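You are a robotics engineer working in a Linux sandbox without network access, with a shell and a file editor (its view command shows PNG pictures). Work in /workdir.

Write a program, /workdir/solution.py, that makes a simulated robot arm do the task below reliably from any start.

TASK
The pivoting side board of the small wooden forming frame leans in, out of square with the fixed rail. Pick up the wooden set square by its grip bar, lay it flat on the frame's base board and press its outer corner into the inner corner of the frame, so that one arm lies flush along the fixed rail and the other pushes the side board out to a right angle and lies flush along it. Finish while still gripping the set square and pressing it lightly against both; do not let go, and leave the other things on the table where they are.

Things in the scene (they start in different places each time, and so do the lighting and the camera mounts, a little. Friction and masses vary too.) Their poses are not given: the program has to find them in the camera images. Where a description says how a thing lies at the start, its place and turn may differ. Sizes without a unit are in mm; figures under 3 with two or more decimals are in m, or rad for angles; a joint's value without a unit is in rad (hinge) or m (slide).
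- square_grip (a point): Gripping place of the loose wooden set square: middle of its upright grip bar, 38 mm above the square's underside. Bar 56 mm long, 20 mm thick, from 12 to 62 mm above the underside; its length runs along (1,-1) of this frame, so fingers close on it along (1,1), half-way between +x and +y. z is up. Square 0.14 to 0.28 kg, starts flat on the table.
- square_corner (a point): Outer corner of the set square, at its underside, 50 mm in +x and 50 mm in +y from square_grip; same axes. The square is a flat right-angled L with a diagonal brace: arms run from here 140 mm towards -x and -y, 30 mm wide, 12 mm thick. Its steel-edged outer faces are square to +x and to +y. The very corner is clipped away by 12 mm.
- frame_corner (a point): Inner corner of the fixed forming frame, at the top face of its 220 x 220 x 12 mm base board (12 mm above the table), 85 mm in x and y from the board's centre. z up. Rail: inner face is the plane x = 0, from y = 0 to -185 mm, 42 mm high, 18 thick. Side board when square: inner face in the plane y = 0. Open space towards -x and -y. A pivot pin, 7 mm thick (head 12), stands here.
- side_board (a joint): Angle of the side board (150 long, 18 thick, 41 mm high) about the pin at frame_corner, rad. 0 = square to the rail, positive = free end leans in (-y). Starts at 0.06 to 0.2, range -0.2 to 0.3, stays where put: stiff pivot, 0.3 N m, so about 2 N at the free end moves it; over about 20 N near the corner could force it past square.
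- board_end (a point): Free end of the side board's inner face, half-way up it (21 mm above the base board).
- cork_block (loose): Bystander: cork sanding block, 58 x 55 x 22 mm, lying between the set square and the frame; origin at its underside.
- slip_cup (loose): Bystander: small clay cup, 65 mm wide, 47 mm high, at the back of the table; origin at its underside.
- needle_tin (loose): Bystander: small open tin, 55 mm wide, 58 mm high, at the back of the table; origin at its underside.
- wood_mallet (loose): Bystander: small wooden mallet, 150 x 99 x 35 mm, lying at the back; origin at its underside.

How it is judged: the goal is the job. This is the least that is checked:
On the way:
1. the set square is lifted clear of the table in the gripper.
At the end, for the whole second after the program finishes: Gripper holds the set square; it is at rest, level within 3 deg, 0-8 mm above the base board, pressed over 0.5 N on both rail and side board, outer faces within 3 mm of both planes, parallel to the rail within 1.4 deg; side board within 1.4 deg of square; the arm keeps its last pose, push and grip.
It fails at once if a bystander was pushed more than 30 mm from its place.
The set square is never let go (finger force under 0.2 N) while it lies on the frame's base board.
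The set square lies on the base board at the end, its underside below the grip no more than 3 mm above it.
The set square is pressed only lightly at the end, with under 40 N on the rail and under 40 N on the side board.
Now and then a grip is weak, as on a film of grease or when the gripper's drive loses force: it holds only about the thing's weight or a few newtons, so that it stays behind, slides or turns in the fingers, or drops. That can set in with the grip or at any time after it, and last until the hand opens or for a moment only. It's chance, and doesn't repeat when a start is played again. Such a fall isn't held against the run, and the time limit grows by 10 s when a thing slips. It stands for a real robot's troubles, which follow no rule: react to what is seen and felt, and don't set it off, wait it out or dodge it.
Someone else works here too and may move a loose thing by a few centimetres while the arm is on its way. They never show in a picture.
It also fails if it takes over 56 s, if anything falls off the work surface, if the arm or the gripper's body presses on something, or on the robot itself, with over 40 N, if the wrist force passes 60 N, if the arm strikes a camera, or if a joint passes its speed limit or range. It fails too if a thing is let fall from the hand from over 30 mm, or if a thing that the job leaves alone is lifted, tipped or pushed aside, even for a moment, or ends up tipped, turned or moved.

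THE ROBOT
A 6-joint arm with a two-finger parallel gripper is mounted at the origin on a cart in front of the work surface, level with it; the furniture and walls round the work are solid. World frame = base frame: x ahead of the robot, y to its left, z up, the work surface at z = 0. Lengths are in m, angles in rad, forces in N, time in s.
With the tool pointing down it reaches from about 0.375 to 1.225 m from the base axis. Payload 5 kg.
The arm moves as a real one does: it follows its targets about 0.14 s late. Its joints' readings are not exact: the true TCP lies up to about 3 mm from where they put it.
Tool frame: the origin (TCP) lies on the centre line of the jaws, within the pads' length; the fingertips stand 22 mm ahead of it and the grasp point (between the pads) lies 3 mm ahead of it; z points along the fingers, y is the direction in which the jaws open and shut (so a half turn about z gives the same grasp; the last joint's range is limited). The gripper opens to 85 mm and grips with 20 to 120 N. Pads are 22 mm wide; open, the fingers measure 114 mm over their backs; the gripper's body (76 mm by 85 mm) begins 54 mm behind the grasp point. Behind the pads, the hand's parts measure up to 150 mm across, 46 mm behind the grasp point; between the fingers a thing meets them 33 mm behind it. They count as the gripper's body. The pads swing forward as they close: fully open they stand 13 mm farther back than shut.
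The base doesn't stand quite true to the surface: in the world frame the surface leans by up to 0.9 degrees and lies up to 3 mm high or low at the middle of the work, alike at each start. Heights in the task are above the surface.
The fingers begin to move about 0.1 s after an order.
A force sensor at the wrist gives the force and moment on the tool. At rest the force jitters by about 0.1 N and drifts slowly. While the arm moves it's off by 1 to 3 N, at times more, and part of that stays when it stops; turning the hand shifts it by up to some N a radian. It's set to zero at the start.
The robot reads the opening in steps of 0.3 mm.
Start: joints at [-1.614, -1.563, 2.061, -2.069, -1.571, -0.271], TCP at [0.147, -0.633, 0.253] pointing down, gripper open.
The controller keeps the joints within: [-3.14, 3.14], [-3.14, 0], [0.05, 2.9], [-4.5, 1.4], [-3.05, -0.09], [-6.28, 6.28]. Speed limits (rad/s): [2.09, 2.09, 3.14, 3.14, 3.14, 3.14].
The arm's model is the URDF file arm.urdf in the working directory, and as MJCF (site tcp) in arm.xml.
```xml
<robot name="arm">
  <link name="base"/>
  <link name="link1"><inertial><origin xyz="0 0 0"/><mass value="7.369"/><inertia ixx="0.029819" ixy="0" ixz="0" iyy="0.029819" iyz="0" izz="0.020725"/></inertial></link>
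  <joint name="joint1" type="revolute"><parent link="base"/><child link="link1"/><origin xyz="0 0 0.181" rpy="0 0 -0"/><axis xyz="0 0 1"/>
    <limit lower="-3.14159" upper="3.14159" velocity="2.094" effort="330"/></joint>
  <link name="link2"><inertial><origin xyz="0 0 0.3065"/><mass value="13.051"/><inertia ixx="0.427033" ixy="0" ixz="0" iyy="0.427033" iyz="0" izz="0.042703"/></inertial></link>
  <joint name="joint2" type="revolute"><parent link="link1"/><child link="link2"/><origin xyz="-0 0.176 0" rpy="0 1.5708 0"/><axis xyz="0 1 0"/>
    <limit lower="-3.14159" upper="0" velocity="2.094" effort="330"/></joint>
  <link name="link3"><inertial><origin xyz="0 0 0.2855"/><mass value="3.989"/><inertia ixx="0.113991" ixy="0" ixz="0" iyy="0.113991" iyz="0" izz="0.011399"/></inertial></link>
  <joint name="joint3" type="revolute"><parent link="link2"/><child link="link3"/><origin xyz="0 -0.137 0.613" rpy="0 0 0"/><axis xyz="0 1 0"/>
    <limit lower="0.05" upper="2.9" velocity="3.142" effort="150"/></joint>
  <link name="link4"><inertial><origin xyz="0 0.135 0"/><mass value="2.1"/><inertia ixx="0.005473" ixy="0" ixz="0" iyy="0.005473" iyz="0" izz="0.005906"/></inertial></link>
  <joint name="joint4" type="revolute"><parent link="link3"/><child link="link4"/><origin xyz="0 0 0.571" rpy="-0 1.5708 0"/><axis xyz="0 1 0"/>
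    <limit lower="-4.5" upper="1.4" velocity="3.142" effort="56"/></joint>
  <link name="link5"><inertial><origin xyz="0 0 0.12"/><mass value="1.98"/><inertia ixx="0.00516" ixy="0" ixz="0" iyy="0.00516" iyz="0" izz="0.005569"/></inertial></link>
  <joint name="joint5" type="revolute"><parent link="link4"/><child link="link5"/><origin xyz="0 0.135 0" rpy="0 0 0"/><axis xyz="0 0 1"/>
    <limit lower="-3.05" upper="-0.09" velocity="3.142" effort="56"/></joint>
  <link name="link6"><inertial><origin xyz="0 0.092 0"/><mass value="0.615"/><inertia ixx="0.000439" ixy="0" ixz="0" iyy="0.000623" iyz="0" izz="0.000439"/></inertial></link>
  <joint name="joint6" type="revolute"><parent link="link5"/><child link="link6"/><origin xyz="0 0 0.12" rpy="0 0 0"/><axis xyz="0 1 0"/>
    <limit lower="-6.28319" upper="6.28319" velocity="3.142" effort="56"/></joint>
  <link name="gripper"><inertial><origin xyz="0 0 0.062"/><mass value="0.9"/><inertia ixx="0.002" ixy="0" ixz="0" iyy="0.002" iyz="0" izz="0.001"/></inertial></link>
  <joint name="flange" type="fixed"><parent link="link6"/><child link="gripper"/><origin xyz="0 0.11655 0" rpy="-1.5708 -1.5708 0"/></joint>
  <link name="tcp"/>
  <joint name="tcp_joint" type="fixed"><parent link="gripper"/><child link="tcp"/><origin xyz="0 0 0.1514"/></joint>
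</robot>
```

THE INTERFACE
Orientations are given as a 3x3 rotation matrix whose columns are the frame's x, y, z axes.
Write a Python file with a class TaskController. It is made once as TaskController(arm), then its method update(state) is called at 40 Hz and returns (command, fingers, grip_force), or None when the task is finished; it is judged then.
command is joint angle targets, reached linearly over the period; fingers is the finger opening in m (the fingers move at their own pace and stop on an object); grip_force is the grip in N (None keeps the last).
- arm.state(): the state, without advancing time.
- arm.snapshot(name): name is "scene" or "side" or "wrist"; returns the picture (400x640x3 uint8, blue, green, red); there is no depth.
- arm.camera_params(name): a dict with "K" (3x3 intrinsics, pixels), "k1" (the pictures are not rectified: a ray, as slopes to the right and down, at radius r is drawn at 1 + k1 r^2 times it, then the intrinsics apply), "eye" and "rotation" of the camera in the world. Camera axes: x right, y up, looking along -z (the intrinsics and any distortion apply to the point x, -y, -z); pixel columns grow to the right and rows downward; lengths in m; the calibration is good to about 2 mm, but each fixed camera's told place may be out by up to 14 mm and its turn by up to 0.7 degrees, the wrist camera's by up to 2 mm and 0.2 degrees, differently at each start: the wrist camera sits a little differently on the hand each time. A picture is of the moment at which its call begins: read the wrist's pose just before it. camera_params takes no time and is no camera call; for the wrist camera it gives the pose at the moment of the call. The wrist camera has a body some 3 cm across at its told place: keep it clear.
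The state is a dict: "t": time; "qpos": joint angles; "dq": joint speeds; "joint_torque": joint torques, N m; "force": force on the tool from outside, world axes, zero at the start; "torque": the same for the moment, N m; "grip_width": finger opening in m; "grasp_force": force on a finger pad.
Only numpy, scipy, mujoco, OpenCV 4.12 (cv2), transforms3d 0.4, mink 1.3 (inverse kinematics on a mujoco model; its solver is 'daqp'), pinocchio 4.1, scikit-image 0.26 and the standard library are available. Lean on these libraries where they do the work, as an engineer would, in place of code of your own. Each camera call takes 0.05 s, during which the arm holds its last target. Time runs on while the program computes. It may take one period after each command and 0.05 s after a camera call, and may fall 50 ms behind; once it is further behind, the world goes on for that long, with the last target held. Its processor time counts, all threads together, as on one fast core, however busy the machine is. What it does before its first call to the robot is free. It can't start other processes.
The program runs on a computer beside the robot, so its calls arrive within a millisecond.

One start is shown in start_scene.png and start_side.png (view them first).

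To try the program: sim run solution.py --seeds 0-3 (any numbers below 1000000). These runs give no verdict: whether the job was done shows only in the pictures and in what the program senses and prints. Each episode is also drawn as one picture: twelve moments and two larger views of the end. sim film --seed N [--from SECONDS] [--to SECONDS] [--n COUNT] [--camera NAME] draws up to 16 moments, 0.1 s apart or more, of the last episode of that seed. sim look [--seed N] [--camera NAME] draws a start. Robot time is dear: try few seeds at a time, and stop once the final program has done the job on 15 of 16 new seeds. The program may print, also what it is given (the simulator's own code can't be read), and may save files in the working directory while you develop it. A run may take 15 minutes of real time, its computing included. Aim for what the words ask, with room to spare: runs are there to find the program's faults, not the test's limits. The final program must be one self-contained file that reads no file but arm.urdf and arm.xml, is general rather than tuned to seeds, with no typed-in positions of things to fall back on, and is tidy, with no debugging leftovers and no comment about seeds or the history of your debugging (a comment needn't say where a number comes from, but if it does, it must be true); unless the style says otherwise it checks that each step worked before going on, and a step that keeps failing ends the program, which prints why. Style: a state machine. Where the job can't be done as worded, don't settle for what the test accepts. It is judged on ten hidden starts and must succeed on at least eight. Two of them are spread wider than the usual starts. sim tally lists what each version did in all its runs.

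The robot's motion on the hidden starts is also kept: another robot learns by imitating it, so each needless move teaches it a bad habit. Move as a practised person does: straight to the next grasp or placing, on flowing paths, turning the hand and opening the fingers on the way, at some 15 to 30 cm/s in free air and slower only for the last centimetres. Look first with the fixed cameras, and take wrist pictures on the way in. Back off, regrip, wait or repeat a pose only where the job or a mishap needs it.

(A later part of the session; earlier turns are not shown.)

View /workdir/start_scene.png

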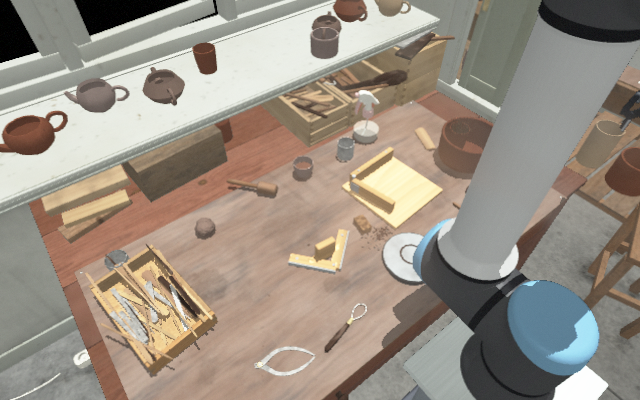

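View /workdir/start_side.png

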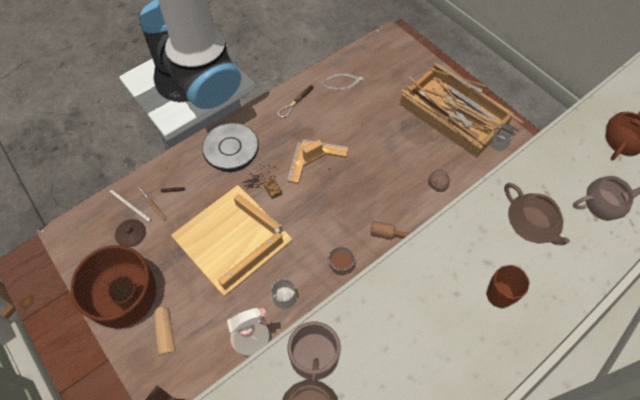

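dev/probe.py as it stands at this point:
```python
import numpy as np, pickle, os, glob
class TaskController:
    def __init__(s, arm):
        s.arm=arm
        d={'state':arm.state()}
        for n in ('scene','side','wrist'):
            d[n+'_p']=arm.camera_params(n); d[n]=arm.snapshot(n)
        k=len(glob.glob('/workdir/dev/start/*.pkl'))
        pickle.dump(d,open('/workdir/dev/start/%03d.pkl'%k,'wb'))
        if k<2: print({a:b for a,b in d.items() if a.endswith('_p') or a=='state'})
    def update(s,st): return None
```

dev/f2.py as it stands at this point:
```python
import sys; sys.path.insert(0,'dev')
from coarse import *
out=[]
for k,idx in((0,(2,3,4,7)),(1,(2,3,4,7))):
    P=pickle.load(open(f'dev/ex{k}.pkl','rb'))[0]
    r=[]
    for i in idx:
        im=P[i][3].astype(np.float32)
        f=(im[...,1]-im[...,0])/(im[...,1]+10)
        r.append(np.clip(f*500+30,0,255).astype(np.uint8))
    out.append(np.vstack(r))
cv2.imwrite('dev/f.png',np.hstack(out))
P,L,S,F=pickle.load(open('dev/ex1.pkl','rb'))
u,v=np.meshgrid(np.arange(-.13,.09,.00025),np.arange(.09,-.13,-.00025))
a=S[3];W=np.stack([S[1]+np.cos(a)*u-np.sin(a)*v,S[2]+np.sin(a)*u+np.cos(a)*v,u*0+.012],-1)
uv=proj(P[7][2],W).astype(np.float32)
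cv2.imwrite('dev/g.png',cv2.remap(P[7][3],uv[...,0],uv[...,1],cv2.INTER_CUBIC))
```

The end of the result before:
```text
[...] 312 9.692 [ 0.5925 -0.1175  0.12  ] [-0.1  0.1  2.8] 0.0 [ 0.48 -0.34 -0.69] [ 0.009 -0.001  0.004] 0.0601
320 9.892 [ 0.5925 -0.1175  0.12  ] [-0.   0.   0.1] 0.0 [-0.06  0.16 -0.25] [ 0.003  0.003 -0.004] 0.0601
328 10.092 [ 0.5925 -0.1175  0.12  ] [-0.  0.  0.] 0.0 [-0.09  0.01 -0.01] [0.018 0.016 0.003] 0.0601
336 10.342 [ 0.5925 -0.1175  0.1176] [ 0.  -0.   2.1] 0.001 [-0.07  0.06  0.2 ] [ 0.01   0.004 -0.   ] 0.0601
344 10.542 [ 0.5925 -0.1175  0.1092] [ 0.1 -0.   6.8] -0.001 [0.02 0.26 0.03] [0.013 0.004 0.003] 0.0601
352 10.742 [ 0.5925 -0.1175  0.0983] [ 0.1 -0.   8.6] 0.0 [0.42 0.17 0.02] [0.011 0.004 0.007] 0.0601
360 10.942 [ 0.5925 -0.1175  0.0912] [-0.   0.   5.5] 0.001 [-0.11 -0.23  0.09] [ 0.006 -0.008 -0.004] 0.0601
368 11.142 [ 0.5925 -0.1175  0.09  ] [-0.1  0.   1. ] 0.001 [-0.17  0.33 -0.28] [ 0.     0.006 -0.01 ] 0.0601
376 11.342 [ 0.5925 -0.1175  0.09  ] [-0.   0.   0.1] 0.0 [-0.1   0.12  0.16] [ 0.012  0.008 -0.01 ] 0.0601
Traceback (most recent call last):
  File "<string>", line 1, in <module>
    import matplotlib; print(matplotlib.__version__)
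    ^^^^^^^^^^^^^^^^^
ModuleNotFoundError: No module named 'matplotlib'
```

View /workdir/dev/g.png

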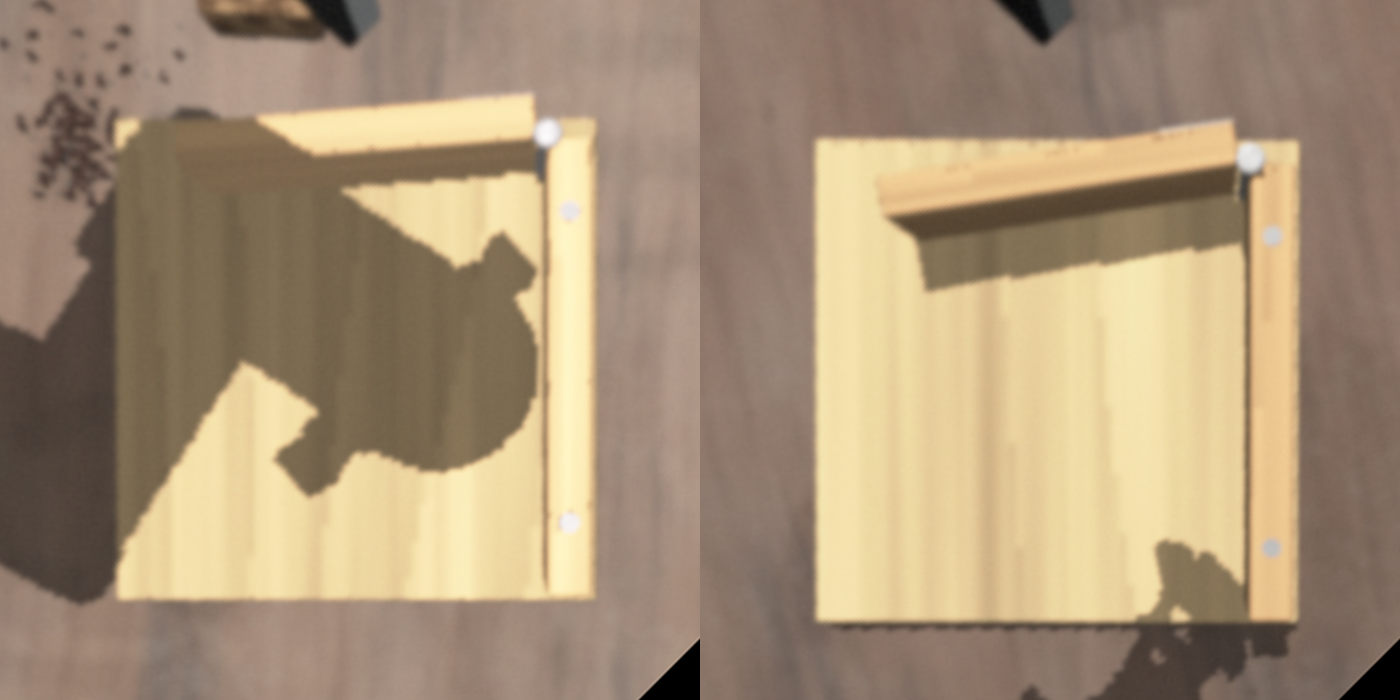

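```bash
cd /workdir; python3 -c "
import mujoco;print(mujoco.__version__, mujoco.mj_multiRay.__doc__)"
cat > dev/part1.py <<'E'
"""Square the side board of the forming frame with the set square.

The fixed cameras find the set square and the frame roughly; wrist pictures taken on the move
refine both poses and watch the square in the hand.  The square is laid down and pressed into
the corner under force control.  TaskController is the state machine that runs the job.

Poses are 4x4 matrices in the world frame.  The square's origin is on its underside below the
grip, the frame's at its inner corner; both have the axes of the task description.
"""
import itertools
from collections import deque, namedtuple
from pathlib import Path

import cv2
import mink
import mujoco
import numpy as np
from scipy.spatial.transform import Rotation

cv2.setNumThreads(1)

DT = 0.025
MM = 0.001
DEG = np.pi / 180
UP = np.array([0.0, 0.0, 1.0])


# ---------------------------------------------------------------------------------- geometry

def make_pose(position=(0, 0, 0), yaw=0.0):
    pose = np.eye(4)
    pose[:2, :2] = [[np.cos(yaw), -np.sin(yaw)], [np.sin(yaw), np.cos(yaw)]]
    pose[:3, 3] = position
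    return pose


def transform(pose, points):
    return points @ pose[:3, :3].T + pose[:3, 3]


def yaw_of(pose):
    return np.arctan2(pose[1, 0] - pose[0, 1], pose[0, 0] + pose[1, 1])


def tilt_of(pose):
    return np.arccos(np.clip(pose[2, 2], -1, 1))


def wrap(angle):
    return (angle + np.pi) % (2 * np.pi) - np.pi


def nudge(pose, step):
    """Shift a pose by step[:3] and turn it about its origin by the rotation vector step[3:]."""
    moved = pose.copy()
    moved[:3, :3] = Rotation.from_rotvec(step[3:]).as_matrix() @ pose[:3, :3]
    moved[:3, 3] += step[:3]
    return moved


def difference(pose, reference):
    """The step for which nudge(reference, step) is pose."""
    turn = Rotation.from_matrix(pose[:3, :3] @ reference[:3, :3].T).as_rotvec()
    return np.r_[pose[:3, 3] - reference[:3, 3], turn]


def spread(xy, z, tilt, yaw):
    """Covariance of a pose from standard deviations in mm and degrees."""
    return np.diag(np.square([xy * MM, xy * MM, z * MM, tilt * DEG, tilt * DEG, yaw * DEG]))


# ------------------------------------------------------------------------------------ vision

STEEL, TABLE, WOOD, UNKNOWN = 0.0, 1.0, 2.0, np.nan     # materials, ranked by yellowness

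Fit = namedtuple("Fit", "pose cov inliers support")


class Picture:
    """A camera picture reduced to yellowness, which shadows hardly change."""

    def __init__(self, image, camera, hand_in_view=False):
        self.camera = camera
        self.eye = np.asarray(camera["eye"])
        blue, green, red = cv2.split(cv2.GaussianBlur(image.astype(np.float32), (0, 0), 0.7))
        self.yellow = (green - blue) / (green + 10)
        self.hidden = np.zeros(image.shape[:2], np.uint8)
        if hand_in_view:
            black = ((green < 55) & (red - blue < 4)).astype(np.uint8)
            black = cv2.morphologyEx(black, cv2.MORPH_OPEN, np.ones((3, 3), np.uint8))
            self.hidden = cv2.dilate(black, np.ones((15, 15), np.uint8))

    def project(self, points):
        local = (points - self.eye) @ self.camera["rotation"]
        slope = local[..., :2] * [1, -1] / np.maximum(-local[..., 2:], MM)
        radius2 = np.minimum((slope ** 2).sum(-1, keepdims=True), 2.5)
        k = np.asarray(self.camera["K"])
        return slope * (1 + self.camera["k1"] * radius2) * k[[0, 1], [0, 1]] + k[:2, 2]

    def pixel_jacobian(self, points, origin):
        """Pixel motion of points on a body per step of its pose (see nudge): N x 2 x 6."""
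        pixels = self.project(points)
        shift = np.stack([self.project(points + 1e-5 * e) - pixels for e in np.eye(3)], -1) / 1e-5
        return np.concatenate([shift, np.cross((points - origin)[:, None], shift)], -1)

    def read(self, pixels):
        """Yellowness at an array of pixels (rows x columns x 2); NaN where nothing is seen."""
        pixels = np.ascontiguousarray(pixels, np.float32)
        values = cv2.remap(self.yellow, pixels, None, cv2.INTER_LINEAR)
        hidden = cv2.remap(self.hidden, pixels, None, cv2.INTER_NEAREST, borderValue=1)
        values[hidden > 0] = np.nan
        return values

    def hide(self, shape, pose):
        """Leave out the part of the picture that a shape covers."""
        for corners in shape.box_corners:
            hull = cv2.convexHull(self.project(transform(pose, corners)).astype(np.int32))
            cv2.fillConvexPoly(self.hidden, hull, 1)
            cv2.polylines(self.hidden, [hull], True, 1, 9)


class Shape:
    """A rigid thing made of boxes and round heads, located by its edges between materials.

    boxes: (material, x range, y range, z range, turn about the origin), heads: (x, y, top,
    radius, height) of steel discs; all in mm.  spacing is the step of the edge samples.
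    """

    def __init__(self, boxes, heads, spacing):
        spec = mujoco.MjSpec()
        materials, points, tangents, self.box_corners = [], [], [], []
        for material, *ranges, turn in boxes:
            ranges, pose = np.array(ranges) * MM, make_pose(yaw=turn)
            spec.worldbody.add_geom(type=mujoco.mjtGeom.mjGEOM_BOX, size=np.ptp(ranges, 1) / 2,
                                    pos=transform(pose, ranges.mean(1)),
                                    quat=[np.cos(turn / 2), 0, 0, np.sin(turn / 2)])
            materials.append(material)
            corners = transform(pose, np.array(list(itertools.product(*ranges))))
            self.box_corners.append(corners)
            for i, j in itertools.combinations(range(8), 2):
                edge = corners[j] - corners[i]
                count = round(np.linalg.norm(edge) / spacing)
                if i ^ j in (1, 2, 4):
                    points += [corners[i] + edge * (k + 0.5) / count for k in range(count)]
                    tangents += [edge / np.linalg.norm(edge)] * count
        for x, y, top, radius, height in np.array(heads) * MM:
            spec.worldbody.add_geom(type=mujoco.mjtGeom.mjGEOM_CYLINDER,
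                                    size=[radius, height / 2, 0], pos=[x, y, top - height / 2])
            materials.append(STEEL)
            for angle in np.arange(8) * np.pi / 4:
                points.append([x + radius * np.cos(angle), y + radius * np.sin(angle), top])
                tangents.append([-np.sin(angle), np.cos(angle), 0])
        self.points, self.tangents = np.array(points), np.array(tangents)
        self.materials = np.array(materials + [TABLE])
        self.model = spec.compile()
        self.data = mujoco.MjData(self.model)
        mujoco.mj_forward(self.model, self.data)

    def cast(self, eye, targets):
        """Material and distance met by the rays from eye through targets, in own axes."""
        rays = targets - eye
        rays /= np.linalg.norm(rays, axis=1, keepdims=True)
        geoms, distances = np.zeros(len(rays), np.int32), np.zeros(len(rays))
        mujoco.mj_multiRay(self.model, self.data, eye, rays.ravel(), None, True, -1,
                           geoms, distances, None, len(rays), 10.0)
        return self.materials[geoms], np.where(geoms < 0, np.inf, distances)

    def edges(self, picture, pose):
        """Visible edge points, their image normals (towards more yellow) and material steps."""
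        eye = transform(np.linalg.inv(pose), picture.eye)
        sight = self.points - eye
        aside = np.cross(self.tangents, sight)
        aside *= 0.1 * MM / np.linalg.norm(aside, axis=1, keepdims=True)
        left, left_range = self.cast(eye, self.points + aside)
        right, right_range = self.cast(eye, self.points - aside)
        behind = np.linalg.norm(sight, axis=1) - np.minimum(left_range, right_range)
        step = np.nan_to_num(left - right)
        keep = (step != 0) & (np.abs(behind) < 1.5 * MM)
        points, step = self.points[keep], step[keep]
        pixels = picture.project(transform(pose, points))
        along = picture.project(transform(pose, points + MM * self.tangents[keep])) - pixels
        across = picture.project(transform(pose, points + aside[keep])) - pixels
        normals = along[:, ::-1] * [1, -1] / np.linalg.norm(along, axis=1, keepdims=True)
        normals *= np.sign((normals * across).sum(1) * step)[:, None]
        return points, normals, np.abs(step)

    def search(self, picture, pose, reach, turns):
        """Generator: the best match among shifts of up to reach and the given turns about z."""
        line = np.arange(-reach, reach + 1e-6, 3 * MM)
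        shifts = np.array(list(itertools.product(line, line)))
        best_score, best_pose = -np.inf, pose
        for turn in turns:
            turned = nudge(pose, np.r_[0, 0, 0, 0, 0, turn])
            points, normals, steps = self.edges(picture, turned)
            stride = len(points) // 100 + 1
            world, normals = transform(turned, points[::stride]), normals[::stride]
            slope = picture.pixel_jacobian(world, turned[:3, 3])[..., :2]
            pixels = picture.project(world).ravel() + shifts @ slope.reshape(-1, 2).T
            pixels = pixels.reshape(len(shifts), -1, 2).astype(np.float32)
            gap = (2.5 * normals).astype(np.float32)
            contrast = np.nan_to_num(picture.read(pixels + gap) - picture.read(pixels - gap))
            scores = np.clip(contrast, -0.12, 0.12) @ steps[::stride] / len(world)
            if scores.max() > best_score:
                best_score = scores.max()
                best_pose = nudge(turned, np.r_[shifts[scores.argmax()], 0, 0, 0, 0])
            yield
        return best_pose

    def fit(self, picture, start, prior, cov, reaches=(7, 4, 3)):
        """Generator: robust least squares of the edges' pixel errors, from start, with a prior."""
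        pose, prior_info = start, np.linalg.inv(cov)
        for reach in reaches:
            points, normals, _ = self.edges(picture, pose)
            pixels = picture.project(transform(pose, points))
            offsets, seen = picture_edge_offsets(picture, pixels, normals, reach)
            found = np.isfinite(offsets)
            if found.sum() < 10:
                return Fit(prior, cov, 0, 0.0)
            points, normals = points[found], normals[found]
            targets = pixels[found] + normals * offsets[found, None]
            for scale in (reach, reach / 2, reach / 3):
                world = transform(pose, points)
                errors = ((targets - picture.project(world)) * normals).sum(1)
                rows = np.einsum("ni,nij->nj", normals, picture.pixel_jacobian(world, pose[:3, 3]))
                weights = 1 / (1 + (errors / scale) ** 2) ** 2
                info = rows.T @ (rows * weights[:, None]) + prior_info
                pull = rows.T @ (errors * weights) - prior_info @ difference(pose, prior)
                pose = nudge(pose, np.linalg.solve(info, pull))
            yield
        inliers = int((np.abs(errors) < 1.2).sum())
        return Fit(pose, np.linalg.inv(info), inliers, inliers / seen.sum())


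def picture_edge_offsets(picture, pixels, normals, reach):
    """Distance along each normal to the steepest rise in yellowness (NaN if there is none),
    and whether the place was in view at all."""
    along = np.arange(-reach - 2, reach + 3)
    profiles = picture.read(pixels[:, None] + along[:, None] * normals[:, None])
    seen = np.isfinite(profiles[:, reach - 1:reach + 6]).all(1)
    rise = np.nan_to_num(profiles[:, 2:] - profiles[:, :-2])
    peak = (rise[:, 1:-1] * np.exp(-0.5 * (along[2:-2] / reach) ** 2)).argmax(1) + 1
    before, top, after = (rise[np.arange(len(rise)), peak + k] for k in (-1, 0, 1))
    fraction = 0.5 * (after - before) / np.maximum(2 * top - before - after, 1e-6)
    found = seen & (top > 0.025) & (np.abs(fraction) < 1)
    return np.where(found, along[peak + 1] + fraction, np.nan), seen


def square_shape():
    diagonal = -np.pi / 4
    return Shape(
        boxes=[(WOOD, (20, 46), (-90, 38), (0, 12), 0), (STEEL, (46, 50), (-90, 38), (0, 12), 0),
               (WOOD, (-90, 38), (20, 46), (0, 12), 0), (STEEL, (-90, 38), (46, 50), (0, 12), 0),
               (WOOD, (-48, 48), (-10, 10), (0, 12), diagonal),
               (UNKNOWN, (-29, 29), (-11, 11), (12, 62), diagonal)],    # rounded grip bar
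        heads=[(30, 30, 12.5, 4, 1), (30, -70, 12.5, 4, 1), (-70, 30, 12.5, 4, 1)],
        spacing=4 * MM)


def frame_shape():
    side_board_sweep = [(UNKNOWN, (-155, -5), (0, 22), (0, 42), turn) for turn in (0, 0.13, 0.26)]
    return Shape(
        boxes=[(WOOD, (-195, 25), (-195, 25), (-12, 0), 0), (WOOD, (0, 18), (-185, 0), (0, 42), 0),
               (UNKNOWN, (-3.5, 3.5), (-3.5, 3.5), (0, 43), 0), *side_board_sweep],
        heads=[(9, -30, 42.5, 4, 1), (9, -155, 42.5, 4, 1), (0, 0, 46, 6, 3)],
        spacing=6 * MM)


class TableMap:
    """Finds flat outlines of pale wood in a top view of the table made from a fixed camera."""

    CELL = 7 * MM

    def __init__(self):
        x, y = np.mgrid[0.25:0.95:self.CELL, -0.55:0.55:self.CELL]
        self.cells = np.stack([x, y, np.full_like(x, 12 * MM)], -1)
        self.square = self.templates(
            np.arange(-180, 180, 10) * DEG, 19,
            lambda u, v: (np.minimum(u, v) > -90) & (np.abs(np.maximum(u, v) - 35) < 15),
            lambda u, v: np.hypot(u, v) < 40)
        self.frame = self.templates(
            np.arange(-42, 45, 6) * DEG, 27,
            lambda u, v: np.maximum(np.abs(u), np.abs(v)) < 110,
            lambda u, v: np.zeros(u.shape, bool))

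    def templates(self, yaws, half, inside, ignored):
        """For each yaw, a kernel giving the mean inside the outline less the mean round it."""
        x, y = np.mgrid[-half:half + 1, -half:half + 1] * self.CELL / MM
        disc = cv2.getStructuringElement(cv2.MORPH_ELLIPSE, (9, 9))
        kernels = []
        for yaw in yaws:
            u, v = np.cos(yaw) * x + np.sin(yaw) * y, np.cos(yaw) * y - np.sin(yaw) * x
            body = inside(u, v)
            rim = (cv2.dilate(body.astype(np.uint8), disc) > 0) & ~body & ~ignored(u, v)
            kernels.append((yaw, (body / body.sum() - rim / rim.sum()).astype(np.float32)))
        return kernels

    def find(self, picture, kernels):
        """Match (1 is perfect) and pose on the table of the best place for an outline."""
        yellow = picture.read(picture.project(self.cells))
        wood = np.nan_to_num(np.clip((yellow - np.nanmedian(yellow) - 0.03) / 0.06, 0, 1))
        best = (-np.inf, None)
        for yaw, kernel in kernels:
            match = cv2.filter2D(wood, -1, kernel, borderType=cv2.BORDER_CONSTANT)
            cell = np.unravel_index(match.argmax(), match.shape)
            if match[cell] > best[0]:
                best = (match[cell], make_pose(self.cells[cell] * [1, 1, 0], yaw))
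        return best


def finish(job):
    """Run a generator to its end and return its result."""
    try:
        while True:
            next(job)
    except StopIteration as end:
        return end.value

E
cat > dev/vt.py <<'E'
import sys,pickle,glob,time; sys.path.insert(0,'dev')
from part1 import *
SQ,FR,TM=square_shape(),frame_shape(),TableMap()
def fmt(f): 
    p=f.pose; return f"{(p[:3,3]*1e3).round(1)} yaw {yaw_of(p)/DEG:.2f} tilt {(p[:2,2]/DEG).round(2)} n {f.inliers} s {f.support:.2f} sd {(np.sqrt(np.diag(f.cov))/([MM]*3+[DEG]*3)).round(2)}"
def draw(im,pic,sh,pose,col=(0,0,255)):
    pts,_,_=sh.edges(pic,pose)
    for u in pic.project(transform(pose,pts)): cv2.circle(im,tuple((u*16).astype(int).tolist()),8,col,-1,cv2.LINE_AA,4)
if __name__=='__main__':
  for f in sorted(glob.glob('dev/start/*.pkl')):
    d=pickle.load(open(f,'rb'))
    for n in('scene','side'):
        t=time.process_time();p=Picture(d[n],d[n+'_p'])
        s,S=TM.find(p,TM.square);r,F=TM.find(p,TM.frame);F=F@make_pose((.085,.085,.012));t1=time.process_time()-t
        a=finish(SQ.fit(p,S,S,spread(20,1,.5,10),(4,3)));b=finish(FR.fit(p,F,F,spread(20,1,.5,10),(6,4,3)))
        print(n,round(s,2),round(r,2),round(t1,3),round(time.process_time()-t,3),fmt(a)[:70],'|',fmt(b)[:70])
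  for k in (0,1):
    P,L,S,F=pickle.load(open(f'dev/ex{k}.pkl','rb'))
    S=make_pose((S[1],S[2],0),S[3]);F=make_pose((F[1],F[2],0),F[3])@make_pose((.085,.085,.012))
    ims=[]
    for tag,st,cp,im in P:
        t=time.process_time();p=Picture(im,cp,True);t0=time.process_time()
        s=finish(SQ.search(p,S,.048,np.arange(-3,4)*6*DEG));t1=time.process_time()
        a=finish(SQ.fit(p,s,s,spread(20,4,1,10)));t2=time.process_time()
        s=finish(FR.search(p,F,.024,[0]));b=finish(FR.fit(p,s,F,spread(20,4,1,3)))
        print(tag,round(t0-t,3),round(t1-t0,3),round(t2-t1,3),'\n  S',fmt(a),'\n  F',fmt(b))
        im=im.copy();im[p.hidden>0]//=2;im[...,0][p.hidden>0]+=80;draw(im,p,SQ,a.pose);draw(im,p,FR,b.pose,(255,0,0));ims.append(im)
    cv2.imwrite(f'dev/e{k}.png',np.vstack([np.hstack(ims[i:i+2]) for i in range(0,8,2)]))
E
python3 dev/vt.py
```

```text
3.10.0 mj_multiRay(m: mujoco._structs.MjModel, d: mujoco._structs.MjData, pnt: typing.Annotated[numpy.typing.NDArray[numpy.float64], "[3, 1]"], vec: typing.Annotated[numpy.typing.NDArray[numpy.float64], "[m, 1]"], geomgroup: typing.Annotated[numpy.typing.NDArray[numpy.uint8], "[6, 1]"] | None, flg_static: bool, bodyexclude: typing.SupportsInt | typing.SupportsIndex, geomid: typing.Annotated[numpy.typing.NDArray[numpy.int32], "[m, 1]", "flags.writeable"], dist: typing.Annotated[numpy.typing.NDArray[numpy.float64], "[m, 1]", "flags.writeable"], normal: typing.Annotated[numpy.typing.NDArray[numpy.float64], "[m, 1]", "flags.writeable"] | None, nray: typing.SupportsInt | typing.SupportsIndex, cutoff: typing.SupportsFloat | typing.SupportsIndex) -> None

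Intersect multiple rays emanating from a single point, compute normals if given. Similar semantics to mj_ray, but vec, normal and dist are arrays. Geoms further than cutoff are ignored.

scene 0.81 0.77 0.609 0.637 [4.285e+02 2.606e+02 1.000e-01] yaw 101.46 tilt [ 0.01 -0.17] n 292 s  | [639.5 -12.2  11.1] yaw 13.22 tilt [ 0.08 -0.9 ] n 177 s 1.00 sd [0.8 
side 0.89 0.88 0.306 0.324 [ 4.268e+02  2.514e+02 -4.000e-01] yaw 101.45 tilt [-0.1  0.2] n 190 s | [638.1 -25.2  11.7] yaw 12.69 tilt [-0.12 -0.18] n 134 s 1.00 sd [0.67
scene 0.77 0.76 0.294 0.309 [ 5.200e+02 -1.353e+02 -3.000e-01] yaw 177.71 tilt [ 0.26 -0.46] n 245 | [622.4 288.2  11.6] yaw -14.39 tilt [ 0.45 -0.34] n 129 s 1.00 sd [0.7
side 0.82 0.84 0.26 0.284 [ 5.272e+02 -1.311e+02 -2.000e-01] yaw 178.40 tilt [-0.22  0.24] n 259 | [620.5 298.2  12. ] yaw -13.70 tilt [ 0.15 -0.25] n 133 s 1.00 sd [0.6
scene 0.85 0.72 0.295 0.314 [631.8 149.4  -0. ] yaw 18.31 tilt [-0.02  0.14] n 261 s 0.97 sd [0.76 | [665.2 -53.2  11.8] yaw 2.76 tilt [-0.16 -0.4 ] n 174 s 0.99 sd [0.82 
side 0.88 0.87 0.253 0.266 [ 6.398e+02  1.416e+02 -2.000e-01] yaw 17.77 tilt [-0.42  0.23] n 272  | [668.7 -58.   11.5] yaw 2.03 tilt [-0.72  0.04] n 135 s 1.00 sd [0.64 
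scene 0.8 0.78 0.255 0.272 [ 5.771e+02 -1.058e+02 -1.000e-01] yaw 35.21 tilt [ 0.06 -0.23] n 227  | [611.7 300.6  11.1] yaw -11.95 tilt [ 0.64 -0.58] n 126 s 1.00 sd [0.7
side 0.84 0.86 0.246 0.261 [ 6.119e+02 -1.200e+02 -3.000e-01] yaw 35.49 tilt [-0.54  0.  ] n 259  | [635.9 293.3  11.9] yaw -11.20 tilt [-0.34 -0.19] n 133 s 1.00 sd [0.7
scene 0.75 0.76 0.243 0.257 [ 5.559e+02 -1.808e+02 -1.000e-01] yaw -23.17 tilt [ 0.22 -0.16] n 249 | [640.4 324.9  12. ] yaw -11.86 tilt [ 0.08 -0.24] n 59 s 0.46 sd [0.97
side 0.8 0.82 0.226 0.24 [ 5.555e+02 -1.889e+02 -1.000e-01] yaw -23.12 tilt [ 0.06 -0.12] n 246 | [600.8 328.2  12. ] yaw -11.65 tilt [ 0.09 -0.25] n 133 s 1.00 sd [0.7
scene 0.68 0.33 0.242 0.259 [527.6 497.2   0. ] yaw 97.50 tilt [-0.07  0.07] n 65 s 0.26 sd [0.71  | [622.  -76.8  12.3] yaw -5.52 tilt [-0.    0.34] n 167 s 0.95 sd [0.78
side 0.85 0.9 0.251 0.273 [4.461e+02 2.286e+02 1.000e-01] yaw -43.11 tilt [ 0.06 -0.34] n 245 s  | [609.  -76.4  11.8] yaw -5.67 tilt [-0.39 -0.24] n 95 s 1.00 sd [0.74 
scene 0.78 0.69 0.238 0.257 [ 5.151e+02 -2.481e+02  1.000e-01] yaw 126.26 tilt [-0.15  0.17] n 247 | [649.4 311.4  13.1] yaw -3.38 tilt [-0.13  0.52] n 170 s 1.00 sd [0.75
side 0.83 0.84 0.26 0.274 [ 5.108e+02 -2.400e+02 -4.000e-01] yaw 126.03 tilt [-0.12  0.07] n 266 | [647.9 317.7  11.5] yaw -3.88 tilt [-0.71 -0.07] n 132 s 1.00 sd [0.68
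scene 0.83 0.4 0.24 0.254 [475.3  96.2  -0.5] yaw -102.65 tilt [ 0.29 -0.06] n 242 s 0.93 sd [0. | [707.4 -92.9  11.9] yaw -8.19 tilt [-0.15 -0.32] n 78 s 0.45 sd [1.35 
side 0.85 0.92 0.229 0.244 [4.848e+02 9.190e+01 1.000e-01] yaw -101.58 tilt [0.11 0.17] n 281 s 0 | [669.7 -89.9  11.8] yaw -7.46 tilt [-0.26 -0.11] n 97 s 1.00 sd [0.65 
mv 0.087 0.032 0.008 
  S [641.5 159.2  -1.5] yaw 14.27 tilt [0.21 0.06] n 38 s 0.90 sd [3.66 6.01 3.55 0.97 0.93 2.96] 
  F [666.9 -51.4  11.1] yaw 2.11 tilt [-0.09 -0.7 ] n 92 s 1.00 sd [1.2  2.26 1.45 0.44 0.49 0.38]
mv 0.022 0.027 0.008 
  S [633.7 156.1  -3.2] yaw 17.84 tilt [ 0.17 -0.32] n 122 s 0.98 sd [1.06 3.81 3.22 0.92 0.89 0.63] 
  F [662.4 -53.5  12.4] yaw 2.17 tilt [ 0.19 -0.66] n 123 s 0.99 sd [0.29 0.4  0.89 0.37 0.35 0.15]
frame 0.019 0.029 0.008 
  S [630.7 152.6  -1.6] yaw 17.96 tilt [ 0.04 -0.75] n 145 s 0.98 sd [0.43 2.23 2.76 0.75 0.75 0.34] 
  F [660.8 -53.5  11. ] yaw 2.02 tilt [-0.17 -0.35] n 136 s 0.99 sd [0.22 0.2  0.9  0.31 0.26 0.09]
mv 0.027 0.045 0.012 
  S [ 6.165e+02  1.722e+02 -6.000e-01] yaw 17.63 tilt [-0.03 -0.12] n 167 s 0.98 sd [0.22 1.26 1.92 0.72 0.9  0.22] 
  F [659.6 -53.1  10.9] yaw 1.96 tilt [-0.17 -0.64] n 130 s 1.00 sd [0.2  0.26 0.86 0.2  0.2  0.09]
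mv 0.022 0.028 0.008 
  S [615.5 170.5   0.9] yaw 17.51 tilt [-0.23 -0.08] n 249 s 0.97 sd [0.23 0.42 1.07 0.82 0.46 0.14] 
  F [657.8 -54.8   7.9] yaw 1.73 tilt [ 0.16 -0.52] n 100 s 1.00 sd [0.45 0.39 1.09 0.2  0.22 0.13]
h200 0.013 0.027 0.008 
  S [615.  170.2   1.2] yaw 17.86 tilt [-0.81 -0.32] n 272 s 0.96 sd [0.22 0.23 0.83 0.84 0.4  0.12] 
  F [657.2 -55.2   8.2] yaw 1.85 tilt [ 0.18 -0.13] n 87 s 0.99 sd [0.25 0.6  1.09 0.53 0.3  0.2 ]
h120 0.015 0.032 0.009 
  S [615.  169.7   1.1] yaw 17.78 tilt [-0.54 -0.76] n 211 s 0.94 sd [0.17 0.17 0.58 0.7  0.3  0.11] 
  F [657.1 -56.1   8.4] yaw 1.63 tilt [0.38 0.65] n 58 s 1.00 sd [0.29 0.69 1.09 0.73 0.28 0.2 ]
h90 0.004 0.031 0.008 
  S [615.  169.4   0.9] yaw 17.74 tilt [-0.21 -0.91] n 156 s 0.93 sd [0.15 0.19 0.61 0.67 0.37 0.13] 
  F [657.2 -54.8  10.9] yaw 2.01 tilt [-0.31  0.03] n 48 s 1.00 sd [0.35 1.71 2.47 0.98 0.69 0.48]
mv 0.004 0.031 0.009 
  S [ 595.5 -121.7   -4. ] yaw 35.66 tilt [0.69 0.11] n 102 s 0.74 sd [0.37 0.87 1.1  0.79 0.86 0.67] 
  F [625.8 295.5  12. ] yaw -12.00 tilt [0. 0.] n 0 s 0.00 sd [20. 20.  4.  1.  1.  3.]
mv 0.005 0.031 0.01 
  S [ 590.4 -122.4    1.4] yaw 35.01 tilt [-1.56 -0.74] n 235 s 0.83 sd [0.27 0.2  1.33 0.84 0.58 0.13] 
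  F [621.8 290.4  12.4] yaw -12.17 tilt [ 0.12 -0.13] n 59 s 1.00 sd [1.1  1.23 2.89 0.71 0.5  0.3 ]
frame 0.004 0.026 0.001 
  S [547.5 -69.5   0. ] yaw 18.00 tilt [0. 0.] n 0 s 0.00 sd [20. 20.  4.  1.  1. 10.] 
  F [619.  287.7  12.7] yaw -12.10 tilt [ 0.04 -0.29] n 137 s 0.99 sd [0.2  0.23 0.88 0.29 0.27 0.09]
mv 0.004 0.033 0.01 
  S [ 588.4 -126.8   -3.6] yaw 34.98 tilt [-0.02 -0.28] n 205 s 0.98 sd [0.32 0.68 1.64 0.64 0.62 0.19] 
  F [619.9 285.9  12.9] yaw -11.93 tilt [-0.07 -0.11] n 81 s 1.00 sd [0.45 0.4  0.87 0.4  0.23 0.15]
mv 0.004 0.029 0.009 
  S [ 589.5 -127.    -1.7] yaw 35.05 tilt [-0.37 -0.37] n 282 s 0.96 sd [0.19 0.2  0.83 0.76 0.4  0.13] 
  F [620.5 287.4  11. ] yaw -12.03 tilt [ 0.06 -0.5 ] n 71 s 1.00 sd [0.29 0.83 0.82 0.4  0.49 0.17]
h200 0.004 0.035 0.012 
  S [ 606.7 -136.1   -1.5] yaw 34.79 tilt [-0.57 -0.32] n 238 s 0.94 sd [0.2  0.14 0.74 0.89 0.49 0.12] 
  F [620.9 288.6   9.7] yaw -12.05 tilt [ 0.19 -0.4 ] n 78 s 1.00 sd [0.72 1.02 2.04 0.47 0.42 0.25]
h120 0.005 0.03 0.008 
  S [ 606.4 -136.1   -2.2] yaw 34.84 tilt [-0.16 -0.48] n 234 s 0.95 sd [0.18 0.11 0.48 0.82 0.36 0.11] 
  F [620.8 289.1  10. ] yaw -12.08 tilt [ 0.01 -0.36] n 44 s 1.00 sd [1.07 1.56 2.53 0.66 0.56 0.38]
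h90 0.004 0.032 0.009 
  S [ 606.3 -136.2   -2.5] yaw 34.87 tilt [-0.03 -0.52] n 228 s 0.96 sd [0.17 0.11 0.39 0.76 0.32 0.11] 
  F [621.3 287.   11.7] yaw -12.06 tilt [ 0.03 -0.1 ] n 34 s 1.00 sd [2.04 4.62 3.92 0.86 0.8  0.66]
```

View /workdir/dev/e0.png

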